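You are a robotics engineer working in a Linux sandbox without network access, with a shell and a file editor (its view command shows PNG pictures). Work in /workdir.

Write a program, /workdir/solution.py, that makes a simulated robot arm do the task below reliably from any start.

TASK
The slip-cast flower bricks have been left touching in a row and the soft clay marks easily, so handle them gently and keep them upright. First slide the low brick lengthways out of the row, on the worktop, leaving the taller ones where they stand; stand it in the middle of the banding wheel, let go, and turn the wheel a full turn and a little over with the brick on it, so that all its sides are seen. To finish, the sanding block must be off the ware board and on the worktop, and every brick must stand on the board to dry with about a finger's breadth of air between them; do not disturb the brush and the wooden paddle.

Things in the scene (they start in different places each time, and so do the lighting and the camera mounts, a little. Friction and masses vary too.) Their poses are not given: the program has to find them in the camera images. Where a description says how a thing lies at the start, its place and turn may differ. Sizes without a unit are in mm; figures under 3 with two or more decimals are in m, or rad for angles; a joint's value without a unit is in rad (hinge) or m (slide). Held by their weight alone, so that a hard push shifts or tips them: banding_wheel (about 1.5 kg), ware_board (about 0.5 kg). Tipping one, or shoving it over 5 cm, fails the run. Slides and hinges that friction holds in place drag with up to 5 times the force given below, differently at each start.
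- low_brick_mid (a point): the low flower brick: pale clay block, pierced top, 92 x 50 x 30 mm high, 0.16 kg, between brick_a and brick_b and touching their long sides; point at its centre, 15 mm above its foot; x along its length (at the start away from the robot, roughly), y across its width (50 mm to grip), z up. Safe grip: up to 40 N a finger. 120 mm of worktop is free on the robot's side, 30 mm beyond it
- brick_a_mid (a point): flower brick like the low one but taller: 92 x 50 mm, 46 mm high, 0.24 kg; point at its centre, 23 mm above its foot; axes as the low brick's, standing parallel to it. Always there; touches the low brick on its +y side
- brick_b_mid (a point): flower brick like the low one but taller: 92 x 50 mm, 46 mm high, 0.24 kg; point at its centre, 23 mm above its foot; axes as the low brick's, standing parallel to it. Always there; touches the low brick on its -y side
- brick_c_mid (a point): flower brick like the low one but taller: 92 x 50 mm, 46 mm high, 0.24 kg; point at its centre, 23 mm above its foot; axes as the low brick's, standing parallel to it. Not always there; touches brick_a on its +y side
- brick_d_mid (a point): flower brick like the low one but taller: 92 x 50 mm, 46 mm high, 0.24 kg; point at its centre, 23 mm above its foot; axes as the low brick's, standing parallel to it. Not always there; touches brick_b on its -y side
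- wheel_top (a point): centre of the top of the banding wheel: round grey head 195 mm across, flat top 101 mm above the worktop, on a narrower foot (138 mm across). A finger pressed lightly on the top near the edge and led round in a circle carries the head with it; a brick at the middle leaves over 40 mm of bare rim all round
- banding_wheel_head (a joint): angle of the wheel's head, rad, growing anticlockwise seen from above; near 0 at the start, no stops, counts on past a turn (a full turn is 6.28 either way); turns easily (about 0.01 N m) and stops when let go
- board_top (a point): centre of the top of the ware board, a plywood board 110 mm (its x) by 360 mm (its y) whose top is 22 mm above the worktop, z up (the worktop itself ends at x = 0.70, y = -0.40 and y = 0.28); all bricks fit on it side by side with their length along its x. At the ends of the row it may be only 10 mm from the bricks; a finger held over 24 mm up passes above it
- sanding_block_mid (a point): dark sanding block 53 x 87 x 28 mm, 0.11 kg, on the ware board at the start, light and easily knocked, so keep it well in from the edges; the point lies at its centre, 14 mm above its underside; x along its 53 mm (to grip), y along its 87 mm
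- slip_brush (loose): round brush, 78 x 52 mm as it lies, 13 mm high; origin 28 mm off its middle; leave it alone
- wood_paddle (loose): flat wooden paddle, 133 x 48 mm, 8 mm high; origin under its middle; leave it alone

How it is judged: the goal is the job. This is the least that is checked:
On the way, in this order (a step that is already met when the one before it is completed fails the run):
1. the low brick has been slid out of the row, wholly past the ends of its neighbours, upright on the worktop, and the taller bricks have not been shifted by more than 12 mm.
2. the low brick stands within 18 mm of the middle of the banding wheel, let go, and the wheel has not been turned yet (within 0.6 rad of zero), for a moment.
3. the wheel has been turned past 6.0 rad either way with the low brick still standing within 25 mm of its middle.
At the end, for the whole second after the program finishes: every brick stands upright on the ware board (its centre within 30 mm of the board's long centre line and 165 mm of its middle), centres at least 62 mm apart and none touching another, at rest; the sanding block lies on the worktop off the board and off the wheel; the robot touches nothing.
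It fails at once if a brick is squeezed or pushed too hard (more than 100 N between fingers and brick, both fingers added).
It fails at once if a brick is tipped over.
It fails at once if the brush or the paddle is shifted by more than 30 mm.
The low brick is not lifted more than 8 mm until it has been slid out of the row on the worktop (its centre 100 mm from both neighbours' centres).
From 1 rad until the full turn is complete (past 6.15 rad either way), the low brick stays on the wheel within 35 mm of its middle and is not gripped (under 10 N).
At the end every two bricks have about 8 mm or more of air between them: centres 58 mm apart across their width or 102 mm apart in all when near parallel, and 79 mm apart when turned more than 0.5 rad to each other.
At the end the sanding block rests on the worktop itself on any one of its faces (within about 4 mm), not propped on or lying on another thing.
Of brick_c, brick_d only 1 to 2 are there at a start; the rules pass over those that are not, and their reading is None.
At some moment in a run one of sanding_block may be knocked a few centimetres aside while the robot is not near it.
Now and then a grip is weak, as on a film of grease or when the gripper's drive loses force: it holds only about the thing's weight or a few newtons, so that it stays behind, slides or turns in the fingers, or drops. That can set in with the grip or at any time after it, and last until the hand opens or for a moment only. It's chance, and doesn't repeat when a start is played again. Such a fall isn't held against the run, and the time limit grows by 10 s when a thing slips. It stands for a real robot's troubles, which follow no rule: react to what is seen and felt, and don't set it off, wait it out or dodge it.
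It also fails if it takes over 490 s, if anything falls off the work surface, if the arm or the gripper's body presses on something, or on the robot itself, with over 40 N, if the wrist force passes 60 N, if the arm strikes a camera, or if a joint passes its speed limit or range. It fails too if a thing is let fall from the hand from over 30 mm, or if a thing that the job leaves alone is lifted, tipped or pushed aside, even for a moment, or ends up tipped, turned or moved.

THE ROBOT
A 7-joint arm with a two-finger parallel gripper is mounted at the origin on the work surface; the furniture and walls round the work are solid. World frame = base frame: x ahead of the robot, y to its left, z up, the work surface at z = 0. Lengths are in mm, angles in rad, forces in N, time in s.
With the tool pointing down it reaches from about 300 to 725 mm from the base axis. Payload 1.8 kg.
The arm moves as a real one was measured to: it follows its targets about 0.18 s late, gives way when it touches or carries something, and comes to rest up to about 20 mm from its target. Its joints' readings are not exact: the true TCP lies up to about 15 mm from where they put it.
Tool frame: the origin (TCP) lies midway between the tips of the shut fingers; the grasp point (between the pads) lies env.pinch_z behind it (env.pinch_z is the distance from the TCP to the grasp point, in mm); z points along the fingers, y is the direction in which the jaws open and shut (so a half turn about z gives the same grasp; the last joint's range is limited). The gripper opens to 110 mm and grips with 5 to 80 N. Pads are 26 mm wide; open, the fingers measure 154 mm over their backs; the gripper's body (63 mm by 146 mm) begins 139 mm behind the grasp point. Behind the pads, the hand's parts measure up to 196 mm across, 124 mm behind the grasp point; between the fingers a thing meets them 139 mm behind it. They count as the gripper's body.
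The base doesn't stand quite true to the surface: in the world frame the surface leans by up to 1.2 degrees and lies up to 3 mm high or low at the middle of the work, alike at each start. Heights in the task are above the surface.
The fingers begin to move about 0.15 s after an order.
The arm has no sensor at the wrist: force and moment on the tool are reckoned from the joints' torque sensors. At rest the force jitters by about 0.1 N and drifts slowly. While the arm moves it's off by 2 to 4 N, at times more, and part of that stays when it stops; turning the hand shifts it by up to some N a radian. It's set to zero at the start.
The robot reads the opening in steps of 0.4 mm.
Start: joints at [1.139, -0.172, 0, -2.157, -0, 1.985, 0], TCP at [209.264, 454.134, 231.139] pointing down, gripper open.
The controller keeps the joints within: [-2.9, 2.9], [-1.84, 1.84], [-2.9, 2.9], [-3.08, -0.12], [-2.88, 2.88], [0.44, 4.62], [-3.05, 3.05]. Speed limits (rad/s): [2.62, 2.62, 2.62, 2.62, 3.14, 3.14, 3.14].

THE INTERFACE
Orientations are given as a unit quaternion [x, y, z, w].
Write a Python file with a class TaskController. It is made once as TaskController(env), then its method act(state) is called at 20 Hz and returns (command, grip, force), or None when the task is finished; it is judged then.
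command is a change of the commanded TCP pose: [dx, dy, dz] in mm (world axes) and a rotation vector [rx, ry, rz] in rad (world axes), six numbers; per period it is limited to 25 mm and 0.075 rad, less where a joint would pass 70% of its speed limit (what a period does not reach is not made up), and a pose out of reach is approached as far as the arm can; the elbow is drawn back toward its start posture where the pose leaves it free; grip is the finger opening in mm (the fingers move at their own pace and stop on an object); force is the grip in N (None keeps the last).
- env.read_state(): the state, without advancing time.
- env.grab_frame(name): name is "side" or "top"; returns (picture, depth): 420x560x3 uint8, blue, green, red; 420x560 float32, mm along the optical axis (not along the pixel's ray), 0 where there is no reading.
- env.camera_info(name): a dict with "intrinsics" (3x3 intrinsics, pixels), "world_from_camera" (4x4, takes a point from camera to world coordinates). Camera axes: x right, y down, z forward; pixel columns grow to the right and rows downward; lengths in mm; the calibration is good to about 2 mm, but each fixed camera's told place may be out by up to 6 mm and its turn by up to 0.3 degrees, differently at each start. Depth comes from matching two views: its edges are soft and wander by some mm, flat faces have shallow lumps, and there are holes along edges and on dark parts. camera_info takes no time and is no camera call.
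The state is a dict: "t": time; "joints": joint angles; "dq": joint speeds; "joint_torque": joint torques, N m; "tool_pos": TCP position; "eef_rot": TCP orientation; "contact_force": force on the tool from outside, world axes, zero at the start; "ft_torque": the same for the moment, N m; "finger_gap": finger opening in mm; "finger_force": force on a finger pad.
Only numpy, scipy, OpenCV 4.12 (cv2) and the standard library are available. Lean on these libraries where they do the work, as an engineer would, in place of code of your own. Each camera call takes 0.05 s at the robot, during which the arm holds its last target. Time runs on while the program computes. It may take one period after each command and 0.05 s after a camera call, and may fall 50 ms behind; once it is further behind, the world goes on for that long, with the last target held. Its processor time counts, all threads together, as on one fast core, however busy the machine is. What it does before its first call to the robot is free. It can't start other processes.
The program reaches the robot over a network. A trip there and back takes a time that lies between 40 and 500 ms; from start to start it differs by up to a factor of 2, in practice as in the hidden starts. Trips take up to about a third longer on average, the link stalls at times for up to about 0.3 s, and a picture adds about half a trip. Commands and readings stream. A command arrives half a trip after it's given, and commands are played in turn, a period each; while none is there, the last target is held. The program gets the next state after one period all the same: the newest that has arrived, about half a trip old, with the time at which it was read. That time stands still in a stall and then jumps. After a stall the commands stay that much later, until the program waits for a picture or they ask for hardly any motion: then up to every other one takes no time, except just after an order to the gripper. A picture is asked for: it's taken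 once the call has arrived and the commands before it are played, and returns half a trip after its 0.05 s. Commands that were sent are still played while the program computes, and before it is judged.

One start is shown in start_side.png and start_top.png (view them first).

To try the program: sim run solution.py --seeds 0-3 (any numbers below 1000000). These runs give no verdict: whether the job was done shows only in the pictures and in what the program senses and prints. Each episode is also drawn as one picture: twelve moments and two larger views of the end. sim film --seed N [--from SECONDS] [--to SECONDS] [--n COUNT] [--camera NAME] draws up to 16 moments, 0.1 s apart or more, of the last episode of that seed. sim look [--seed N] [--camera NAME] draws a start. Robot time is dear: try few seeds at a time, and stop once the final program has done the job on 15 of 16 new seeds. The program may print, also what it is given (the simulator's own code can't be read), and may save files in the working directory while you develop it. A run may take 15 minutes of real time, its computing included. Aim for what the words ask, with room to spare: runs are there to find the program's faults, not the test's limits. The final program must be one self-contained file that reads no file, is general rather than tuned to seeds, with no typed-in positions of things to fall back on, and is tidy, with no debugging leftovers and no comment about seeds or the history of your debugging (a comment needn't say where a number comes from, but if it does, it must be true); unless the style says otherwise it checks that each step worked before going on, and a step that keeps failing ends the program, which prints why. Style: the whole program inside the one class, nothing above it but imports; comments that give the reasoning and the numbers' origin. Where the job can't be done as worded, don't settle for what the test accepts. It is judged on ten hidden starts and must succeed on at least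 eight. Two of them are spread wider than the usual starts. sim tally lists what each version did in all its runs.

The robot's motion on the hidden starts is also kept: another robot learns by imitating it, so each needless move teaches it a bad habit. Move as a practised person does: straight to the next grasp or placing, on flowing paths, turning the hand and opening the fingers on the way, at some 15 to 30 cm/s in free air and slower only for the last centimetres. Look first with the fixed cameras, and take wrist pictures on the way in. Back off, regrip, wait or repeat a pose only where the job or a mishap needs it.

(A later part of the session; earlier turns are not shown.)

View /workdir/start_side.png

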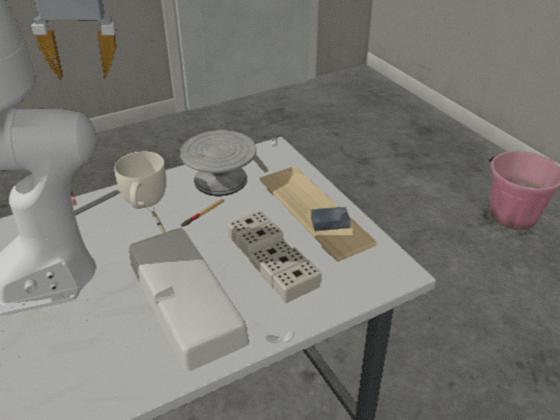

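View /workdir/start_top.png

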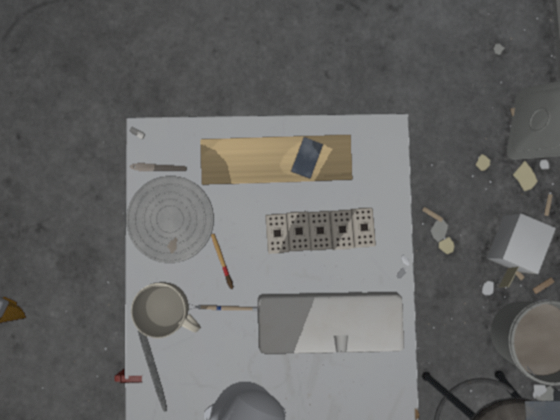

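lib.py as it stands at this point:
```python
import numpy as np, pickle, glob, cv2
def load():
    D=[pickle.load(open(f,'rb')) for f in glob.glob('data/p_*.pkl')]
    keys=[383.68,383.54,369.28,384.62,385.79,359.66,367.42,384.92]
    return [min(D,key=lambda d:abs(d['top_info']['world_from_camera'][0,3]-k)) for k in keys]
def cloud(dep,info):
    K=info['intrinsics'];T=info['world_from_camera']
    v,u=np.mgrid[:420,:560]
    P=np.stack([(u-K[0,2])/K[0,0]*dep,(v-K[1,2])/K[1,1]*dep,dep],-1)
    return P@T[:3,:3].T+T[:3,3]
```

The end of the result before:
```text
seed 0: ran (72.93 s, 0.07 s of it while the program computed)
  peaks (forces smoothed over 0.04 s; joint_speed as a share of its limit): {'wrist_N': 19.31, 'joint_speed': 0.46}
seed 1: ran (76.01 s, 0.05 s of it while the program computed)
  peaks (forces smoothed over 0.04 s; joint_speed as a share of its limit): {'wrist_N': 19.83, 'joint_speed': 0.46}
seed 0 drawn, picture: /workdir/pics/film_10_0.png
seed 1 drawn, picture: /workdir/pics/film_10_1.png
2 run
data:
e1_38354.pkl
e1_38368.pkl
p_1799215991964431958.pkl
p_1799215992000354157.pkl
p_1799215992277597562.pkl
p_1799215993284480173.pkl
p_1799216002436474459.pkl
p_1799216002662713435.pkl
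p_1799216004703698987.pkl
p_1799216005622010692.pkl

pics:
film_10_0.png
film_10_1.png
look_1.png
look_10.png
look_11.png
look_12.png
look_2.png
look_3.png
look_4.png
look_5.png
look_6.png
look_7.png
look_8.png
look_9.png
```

```bash
cd /workdir; cat >> lib.py <<'E'
def plot(series,fn,W=1800,H=260):
    ims=[];cols=[(0,0,220),(0,150,0),(220,0,0),(0,0,0),(200,0,200),(0,160,200)]
    for name,t,Y in series:
        Y=np.asarray(Y,float).reshape(len(t),-1);im=np.full((H,W,3),255,'u1');lo,hi=np.nanmin(Y),np.nanmax(Y)+1e-6
        X=lambda t_:(50+(t_-t[0])/(t[-1]-t[0])*(W-60));Z=lambda y:H-20-(y-lo)/(hi-lo)*(H-35)
        st=10**np.floor(np.log10((hi-lo)/2));st*=1 if (hi-lo)/st<8 else 2
        for y in np.arange(np.ceil(lo/st)*st,hi,st):
            cv2.line(im,(50,int(Z(y))),(W,int(Z(y))),(220,)*3);cv2.putText(im,'%g'%round(y,4),(2,int(Z(y))+4),0,.4,(0,0,0))
        ts=max(1,int((t[-1]-t[0])/30))
        for x in np.arange(np.ceil(t[0]),t[-1],ts):
            cv2.line(im,(int(X(x)),0),(int(X(x)),H-18),(220,)*3);cv2.putText(im,'%g'%x,(int(X(x))-6,H-4),0,.4,(0,0,0))
        for k in range(Y.shape[1]): cv2.polylines(im,[np.c_[X(t),Z(Y[:,k])].astype('i4')],False,cols[k%6],1,cv2.LINE_AA)
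        cv2.putText(im,name,(60,14),0,.5,(0,0,0));ims.append(im)
    cv2.imwrite(fn,np.vstack(ims))
def proj(P,info):
    T=info['world_from_camera'];c=(np.asarray(P)-T[:3,3])@T[:3,:3];c=c@info['intrinsics'].T;return c[...,:2]/c[...,2:]
E
python3 -c "
from lib import *
from scipy.spatial.transform import Rotation as R
S=[]
for f in ('38368','38354'):
  d=pickle.load(open(f'data/e1_{f}.pkl','rb'));L=d['log']
  t=np.arange(len(L))*.05;p=np.array([l[0]['tool_pos'] for l in L]);c=np.array([l[1] for l in L]);F=np.array([l[0]['contact_force'] for l in L])
  er=np.array([(R.from_quat(l[0]['eef_rot'])*R.from_quat(l[2]).inv()).as_rotvec() for l in L])
  S+=[('err',t,np.clip(p-c,-15,15)),('rot',t,np.clip(er,-.04,.04)),('F',t,F)]
  for pc in d['pics']: print(pc['i'],pc['st']['t'],(pc['st']['tool_pos']-c[pc['i']]).round(1),pc['st']['tool_pos'].round(1),pc['st']['finger_gap'])
  rows=[]
  for n in ('top','side'):
    r=[]
    for pc in d['pics'][1:11]:
      im=pc[n][0];st=pc['st'];y=R.from_quat(st['eef_rot']).as_matrix()[:,1]
      u=proj(st['tool_pos']+[0,0,40],d['info'][n]).astype(int)
      cr=cv2.resize(np.pad(im,((100,100),(100,100),(0,0)))[u[1]+52:u[1]+148,u[0]+52:u[0]+148],None,fx=4,fy=4,interpolation=cv2.INTER_CUBIC)
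      for sg in(-1,1):
        w=(proj(st['tool_pos']+sg*y*st['finger_gap']/2,d['info'][n])-u+48+.5)*4-.5;cv2.circle(cr,tuple(w.astype(int)),2,(0,255,0),-1)
      r.append(cr)
    rows+=[np.hstack(r[:5]),np.hstack(r[5:])]
  cv2.imwrite(f'f_{f}.png',np.vstack(rows))
plot(S,'pl.png')
"
```

View /workdir/pl.png

View /workdir/f_38368.png

```text
0 0.95 [-0.4  0.4  0.1] [209.  453.6 229.4] 110.36999999999999
64 5.2667 [-6.5 -2.8 -1.1] [413.7 246.5 198.8] 109.97999999999999
118 9.0833 [-5.7  0.4  1.1] [474.4  49.8 160.9] 109.97999999999999
174 13.0083 [-9.7  4.9 -1.8] [ 490.3 -165.8   88.2] 109.97999999999999
222 16.525 [-4.2  4.3 -3.1] [ 496.5 -295.5   86.9] 109.97999999999999
270 20.0417 [-2.8  5.2 -3.5] [ 637.2 -244.1   96.5] 109.97999999999999
322 23.7667 [ 1.3  4.  -5.4] [641.  -45.4  94.8] 109.97999999999999
378 27.8583 [ 5.9  6.3 -5.5] [565.7 175.8 154.4] 109.97999999999999
446 32.5333 [ 0.1  1.9 -3.7] [ 400.1 -148.1   86.3] 109.97999999999999
502 36.4583 [-0.6  2.7 -3.9] [ 400.4 -147.3   86.1] 109.97999999999999
690 46.975 [-5.   1.7  1.6] [ 395.  -148.3   36.1] 0.39
821 54.6667 [-3.7  1.5 22. ] [ 396.3 -148.5   -1.5] 0.39
1133 71.3833 [-3.9  3.4 -4. ] [622.6 147.8 166. ] 0.39
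0 1.1667 [-0.4  0.4  0.1] [209.  453.5 229.4] 110.36999999999999
64 5.75 [-6.5 -2.8 -1. ] [413.7 246.5 198.8] 109.97999999999999
118 9.8333 [-5.7  0.4  1. ] [474.3  49.8 160.8] 109.97999999999999
174 14.0167 [-9.7  4.9 -1.8] [ 490.3 -165.8   88.2] 109.97999999999999
222 17.7917 [-4.2  4.3 -3.1] [ 496.5 -295.5   86.9] 109.97999999999999
270 21.5667 [-2.8  5.2 -3.5] [ 637.2 -244.1   96.5] 109.97999999999999
322 25.5583 [ 1.3  4.  -5.4] [641.  -45.4  94.8] 109.97999999999999
378 29.7417 [ 6.   6.3 -5.5] [565.7 175.8 154.4] 109.97999999999999
446 34.5167 [ 0.1  1.8 -3.7] [ 400.1 -148.2   86.3] 109.97999999999999
502 38.7 [-0.6  2.7 -3.9] [ 400.4 -147.3   86.1] 109.97999999999999
690 49.4833 [-4.9  1.7  1.6] [ 395.1 -148.3   36.1] 0.39
822 57.4667 [-3.7  1.6 22.5] [ 396.3 -148.4   -1.5] 0.39
1134 74.45 [-3.9  3.4 -4. ] [622.6 147.7 166. ] 0.39
```

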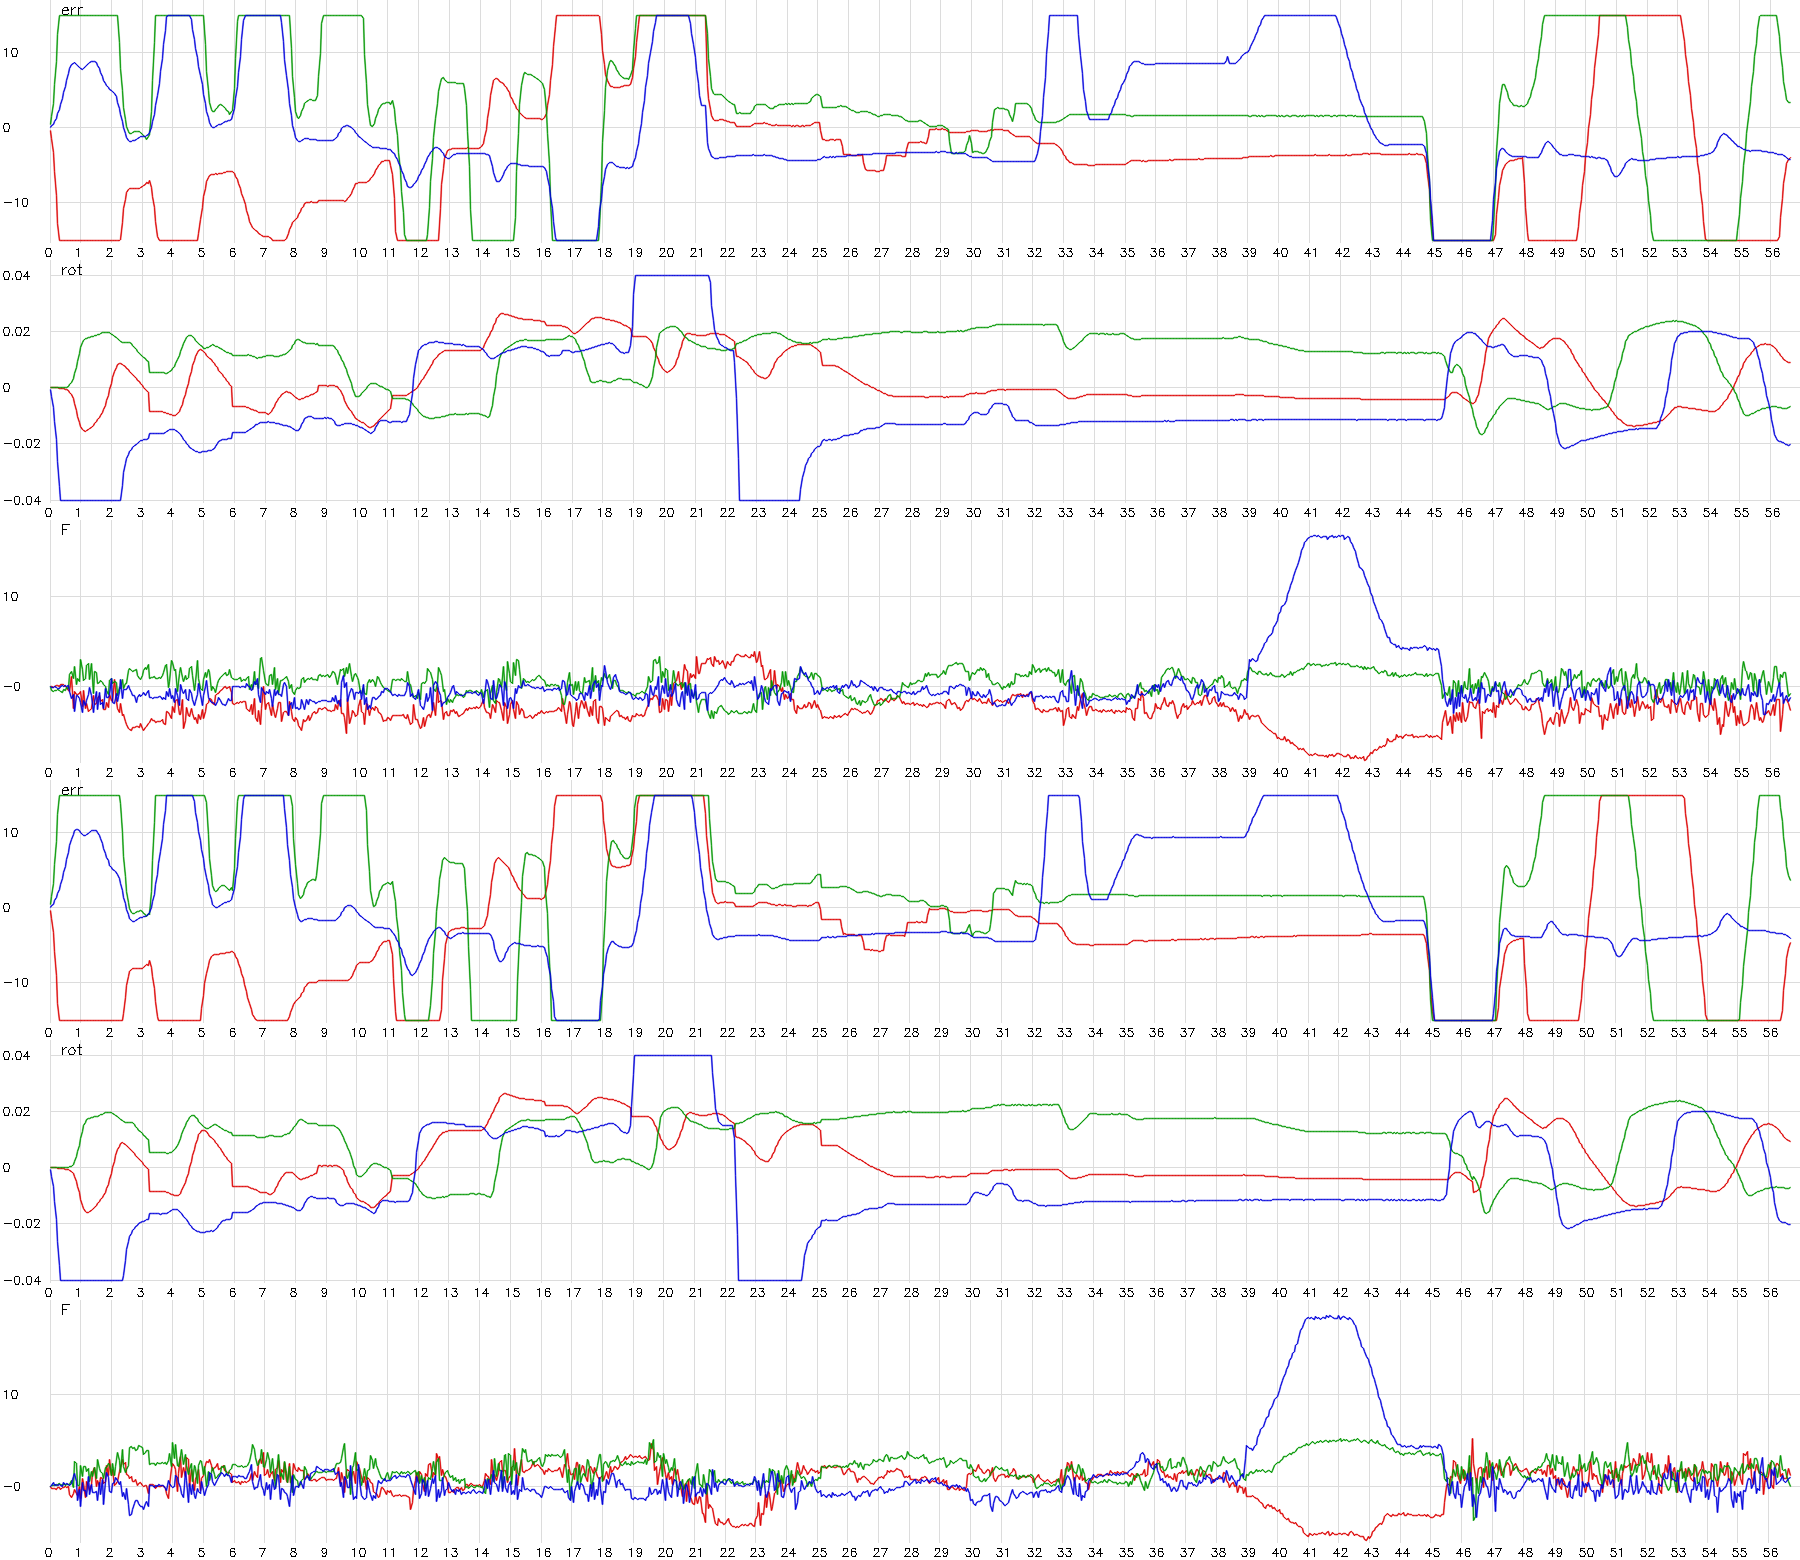

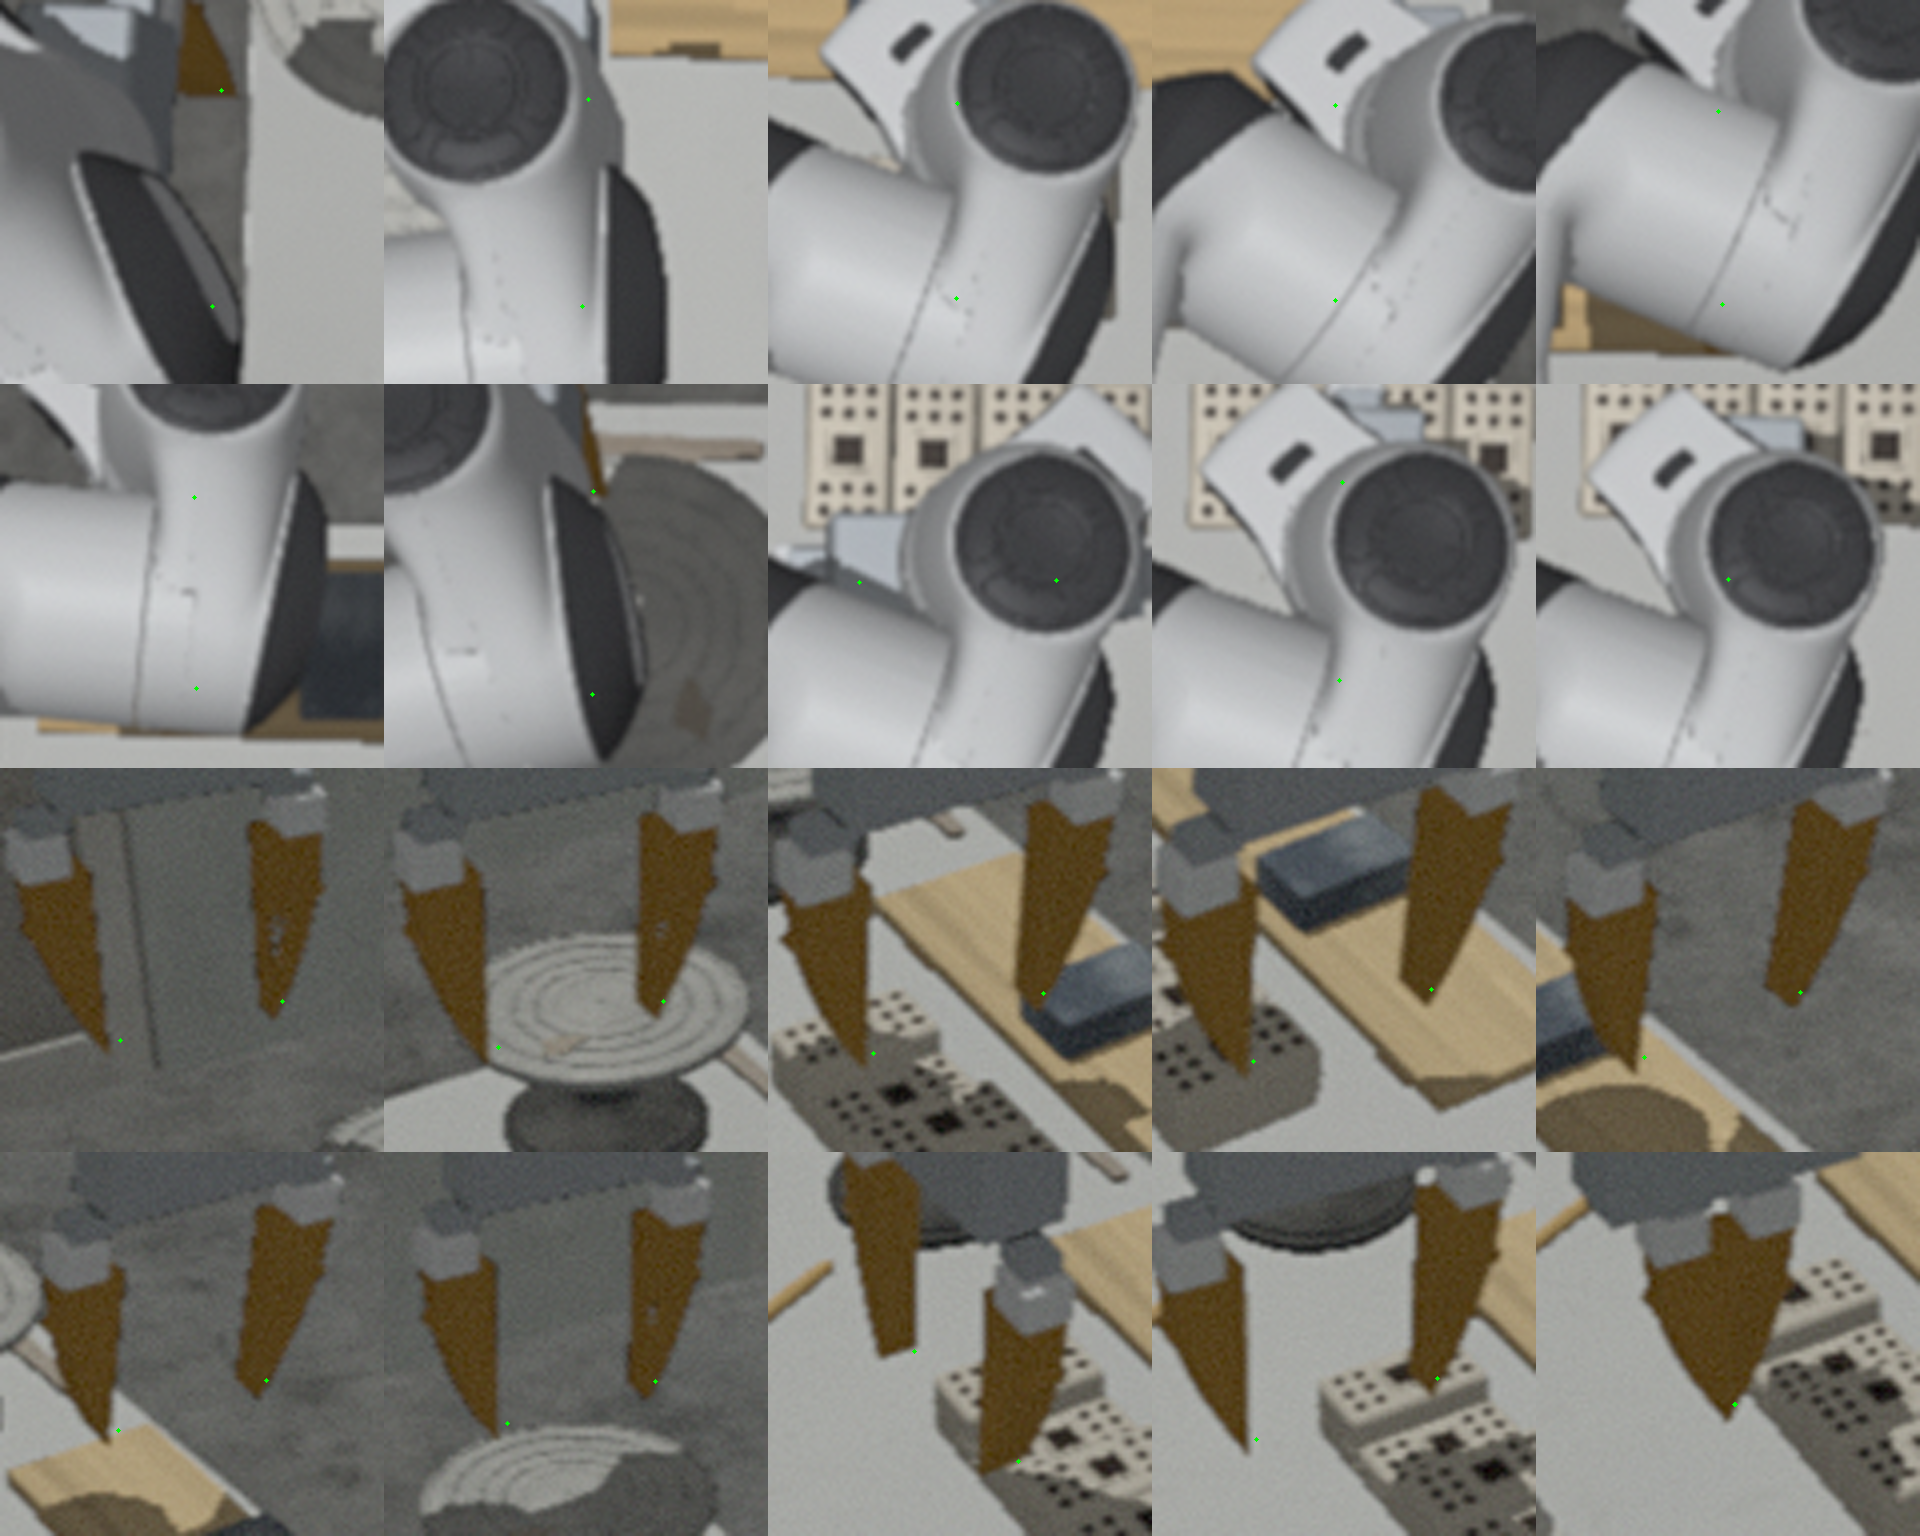

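```bash
cd /workdir; cat > fitf.py <<'E'
from lib import *
from scipy.spatial.transform import Rotation as R
from scipy.optimize import least_squares
from scipy.spatial import ConvexHull
np.set_printoptions(suppress=True,precision=1,linewidth=150)
def plane(dep,info):
    P=cloud(dep,info);m=(dep>0)&(abs(P[...,2])<25)&(P[...,0]>150)&(P[...,0]<690)&(P[...,1]>-390)&(P[...,1]<270);P=P[m]
    A=np.c_[P[:,0]-500,P[:,1],np.ones(len(P))];k=np.ones(len(P),bool)
    for th in (12,9,7,7,7,7,7):
        c=np.linalg.lstsq(A[k],P[k,2],rcond=None)[0];k=abs(A@c-P[:,2])<th
    return c
for d in load(): print([(plane(d[n][0][1],d[n+'_info'])*[1000,1000,1]) for n in('top','side')])
obs=[]
for f in ('38368','38354'):
  d=pickle.load(open(f'data/e1_{f}.pkl','rb'))
  for pc in d['pics']:
    im=cv2.GaussianBlur(pc['side'][0].astype('f4'),(0,0),.6);sc=(im[...,2]-im[...,0])/(im[...,2]+im[...,0]+1)
    obs.append((sc,pc['side'][1],pc['st'],d['info']['side'],im))
H=[0,30,60,85,105]
def verts(s,st,sg,off=0):
    V=np.array([[a*s[i],sg*(st['finger_gap']/2+b*s[5+i]),-h] for i,h in enumerate(H) for a in(-1,1) for b in(0,1)])
    return R.from_quat(st['eef_rot']).apply(V)+st['tool_pos']+off
def sd(uv,px):
    e=ConvexHull(uv).equations;return (px@e[:,:2].T+e[:,2]).max(1)
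E=[]
for sc,dep,st,info,im in obs:
    a=proj(st['tool_pos'],info);b=proj(st['tool_pos']+[0,0,70],info)
    m=(sc>.40).astype('u1');cs=cv2.findContours(cv2.resize(sc,None,fx=3,fy=3).__gt__(.36).astype('u1'),cv2.RETR_EXTERNAL,cv2.CHAIN_APPROX_NONE)[0]
    px=(np.vstack([c[:,0] for c in cs if len(c)>150])+.5)/3-.5
    s0=[8,10,12,13,13,2,10,18,22,22]
    k=np.zeros(len(px),bool)
    for sg in(-1,1):
        V=verts(s0,st,sg);k|=(sd(proj(V,info),px)<7)&(px[:,1]>proj(V[12:16].mean(0),info)[1]+4)
    E.append(px[k][::3])
def res(x):
    r=[]
    for i,(sc,dep,st,info,im) in enumerate(obs):
        r.append(np.minimum(*[sd(proj(verts(x[:10],st,sg),info)+x[10+2*i:12+2*i],E[i]) for sg in(-1,1)]))
    return np.r_[np.concatenate(r),.3*(x[:10]-s0)]
o=least_squares(res,np.r_[s0,np.zeros(2*len(obs))],loss='soft_l1',f_scale=.4,max_nfev=30);print(o.x[:10],np.median(abs(o.fun)))
ims=[]
for i,(sc,dep,st,info,im) in enumerate(obs):
    T=info['world_from_camera'];K=info['intrinsics'];z=(st['tool_pos']-T[:3,3])@T[:3,2]
    off=T[:3,:2]@o.x[10+2*i:12+2*i]*z/K[0,0];dd=[];pts=[]
    for sg in(-1,1):
        V=verts(o.x[:10],st,sg,off);v,u=np.mgrid[:420,:560];px=np.c_[u.ravel(),v.ravel()]
        px=px[(sd(proj(V,info),px)<-3)&(dep.ravel()>0)];e=ConvexHull(V).equations
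        ray=np.c_[px,np.ones(len(px))]@np.linalg.inv(K).T@T[:3,:3].T;den=ray@e[:,:3].T
        t=np.where(den<0,-(e[:,:3]@T[:3,3]+e[:,3])/den,0).max(1);r=dep[px[:,1],px[:,0]]-t
        dd.append((len(r),np.percentile(r,[25,50,75]) if len(r) else 0))
    print(st['tool_pos'],off,dd)
    if i in(1,3,4,7,8):
        u=proj(st['tool_pos']+[0,0,70],info).astype(int);sl=np.s_[max(u[1]-60,0):max(u[1]-60,0)+110,u[0]-48:u[0]+48];z=(st['tool_pos']+[0,0,70]-T[:3,3])@T[:3,2]
        h=cv2.applyColorMap(np.clip((dep[sl]-z+100)*255/200,0,255).astype('u1'),cv2.COLORMAP_TURBO);h[dep[sl]==0]=0
        ims.append(cv2.resize(np.vstack([im[sl].astype('u1'),cv2.applyColorMap((sc[sl]*350).clip(0,255).astype('u1'),cv2.COLORMAP_TURBO),h]),None,fx=4,fy=4,interpolation=0))
cv2.imwrite('m.png',np.hstack(ims))
E
python3 fitf.py
```

View /workdir/m.png

```text
[array([20.4,  1.6,  2.4]), array([12.7,  3.4, -8.7])]
[array([15.8,  7. , -3.1]), array([18.2,  2. , -6.9])]
[array([21.4,  5.3, -0. ]), array([26. ,  8.6,  4.8])]
[array([20.8, -2.8,  2.6]), array([24.6, -0.8, -3.5])]
[array([19.3,  1.1, -2.7]), array([10. ,  3.8, -5.4])]
[array([19.6,  2.4,  0.5]), array([18.9,  3.7,  7.7])]
[array([23.6, -3.6,  1.2]), array([24.1, -0.7,  2.5])]
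[array([21.1,  4.6, -2.2]), array([19.1,  3. ,  0.5])]
[ 9.8  9.3  8.8  8.3  7.   1.8 10.9 30.4 37.6 22.8] 0.3566518088956627
[209.  453.6 229.4] [-9.7  2.4 -4. ] [(123, array([10.5, 15.5, 23.9])), (119, array([ 2. ,  5.9, 15.3]))]
[413.7 246.5 198.8] [-9.5  3.2 -2.9] [(149, array([ 9.6, 14.9, 23.6])), (106, array([ 3.5,  8.6, 20.8]))]
[474.4  49.8 160.9] [-8.9  3.7 -1.9] [(185, array([11.8, 19.1, 26.8])), (174, array([ 6.4, 11.9, 28.8]))]
[ 490.3 -165.8   88.2] [-8.3  4.2 -0.9] [(268, array([ 8.5, 11.5, 14.6])), (272, array([ 7.7, 13.1, 19.5]))]
[ 496.5 -295.5   86.9] [-8.4  4.2 -0.9] [(321, array([ 4.2,  9.5, 18.8])), (333, array([ 6.5, 15.9, 24.1]))]
[ 637.2 -244.1   96.5] [-9.6  4.6 -1.3] [(271, array([ 8.6, 11.9, 16.4])), (256, array([10.8, 16.9, 23.2]))]
[641.  -45.4  94.8] [-9.9  4.5 -1.7] [(187, array([ 6.2, 10.7, 17.7])), (196, array([10.3, 16.8, 21.4]))]
[565.7 175.8 154.4] [-10.1   3.7  -2.8] [(172, array([ 5.2,  9.8, 16.9])), (85, array([ 4.4, 10.8, 26.7]))]
[ 400.1 -148.1   86.3] [-7.3  5.4  1.2] [(184, array([ 9.3, 15.4, 22.1])), (273, array([-1.2,  2.3,  6.1]))]
[ 400.4 -147.3   86.1] [-6.6  4.4  0.6] [(276, array([ 4.1,  6.7, 10. ])), (270, array([ 6.5, 13.5, 18.7]))]
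[ 395.  -148.3   36.1] [-6.8  4.7  0.7] [(257, array([ 6.8,  9.4, 12.3])), (285, array([ 3.9,  6.9, 11.4]))]
[ 396.3 -148.5   -1.5] [-7.1  4.9  0.7] [(220, array([2.2, 5.4, 8.2])), (259, array([4.5, 7.1, 9.9]))]
[622.6 147.8 166. ] [-10.4   4.2  -2.4] [(153, array([ 5.9,  8.4, 13.3])), (143, array([ 5.8,  9.6, 17. ]))]
[209.  453.5 229.4] [-3.5 -2.8 -5.4] [(177, array([11.1, 24. , 75.6])), (168, array([ 1.7,  5.6, 16.1]))]
[413.7 246.5 198.8] [-2.9 -1.1 -3.1] [(152, array([ 4.5,  8.4, 16.8])), (144, array([ 0.5,  7.8, 17.2]))]
[474.3  49.8 160.8] [-2.8 -1.  -3. ] [(208, array([ 6.1, 10.1, 16.2])), (171, array([ 4.3,  8. , 15.9]))]
[ 490.3 -165.8   88.2] [-1.8  0.3 -0.9] [(241, array([-0.5,  2.8,  8.6])), (260, array([ 2.8, 13.1, 20.8]))]
[ 496.5 -295.5   86.9] [-1.3 -0.2 -1.1] [(311, array([4.5, 7.2, 9.6])), (333, array([ 2. ,  5.8, 10.3]))]
[ 637.2 -244.1   96.5] [-2.9 -0.4 -2.3] [(277, array([ 7. , 10.2, 14.6])), (257, array([ 9.1, 14.1, 20.8]))]
[641.  -45.4  94.8] [-3.  -0.1 -2.1] [(209, array([ 5.4,  9. , 15.7])), (205, array([ 1.2, 14.2, 23.2]))]
[565.7 175.8 154.4] [-3.7 -1.4 -4. ] [(127, array([ 8.9, 13.9, 23. ])), (134, array([ 1.9, 13.2, 25.3]))]
[ 400.1 -148.2   86.3] [-1.5  0.7 -0.2] [(231, array([0.2, 5.3, 8.5])), (247, array([-2.9,  1.9, 10.8]))]
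[ 400.4 -147.3   86.1] [-0.6  0.1 -0.3] [(263, array([-2.9,  0.2,  8.5])), (285, array([ 2.6,  7. , 15.6]))]
[ 395.1 -148.3   36.1] [-0.9  0.3 -0.3] [(253, array([-6.3, -3.3, -0.7])), (285, array([-3.4, -1.1,  2.2]))]
[ 396.3 -148.4   -1.5] [-1.1  0.2 -0.5] [(221, array([-4.8, -2.7, -0.7])), (254, array([-1. ,  2.1,  6.1]))]
[622.6 147.7 166. ] [-3.8 -0.8 -3.4] [(149, array([-0.3,  3.1, 11. ])), (184, array([-3.8,  1.9, 13.5]))]
```

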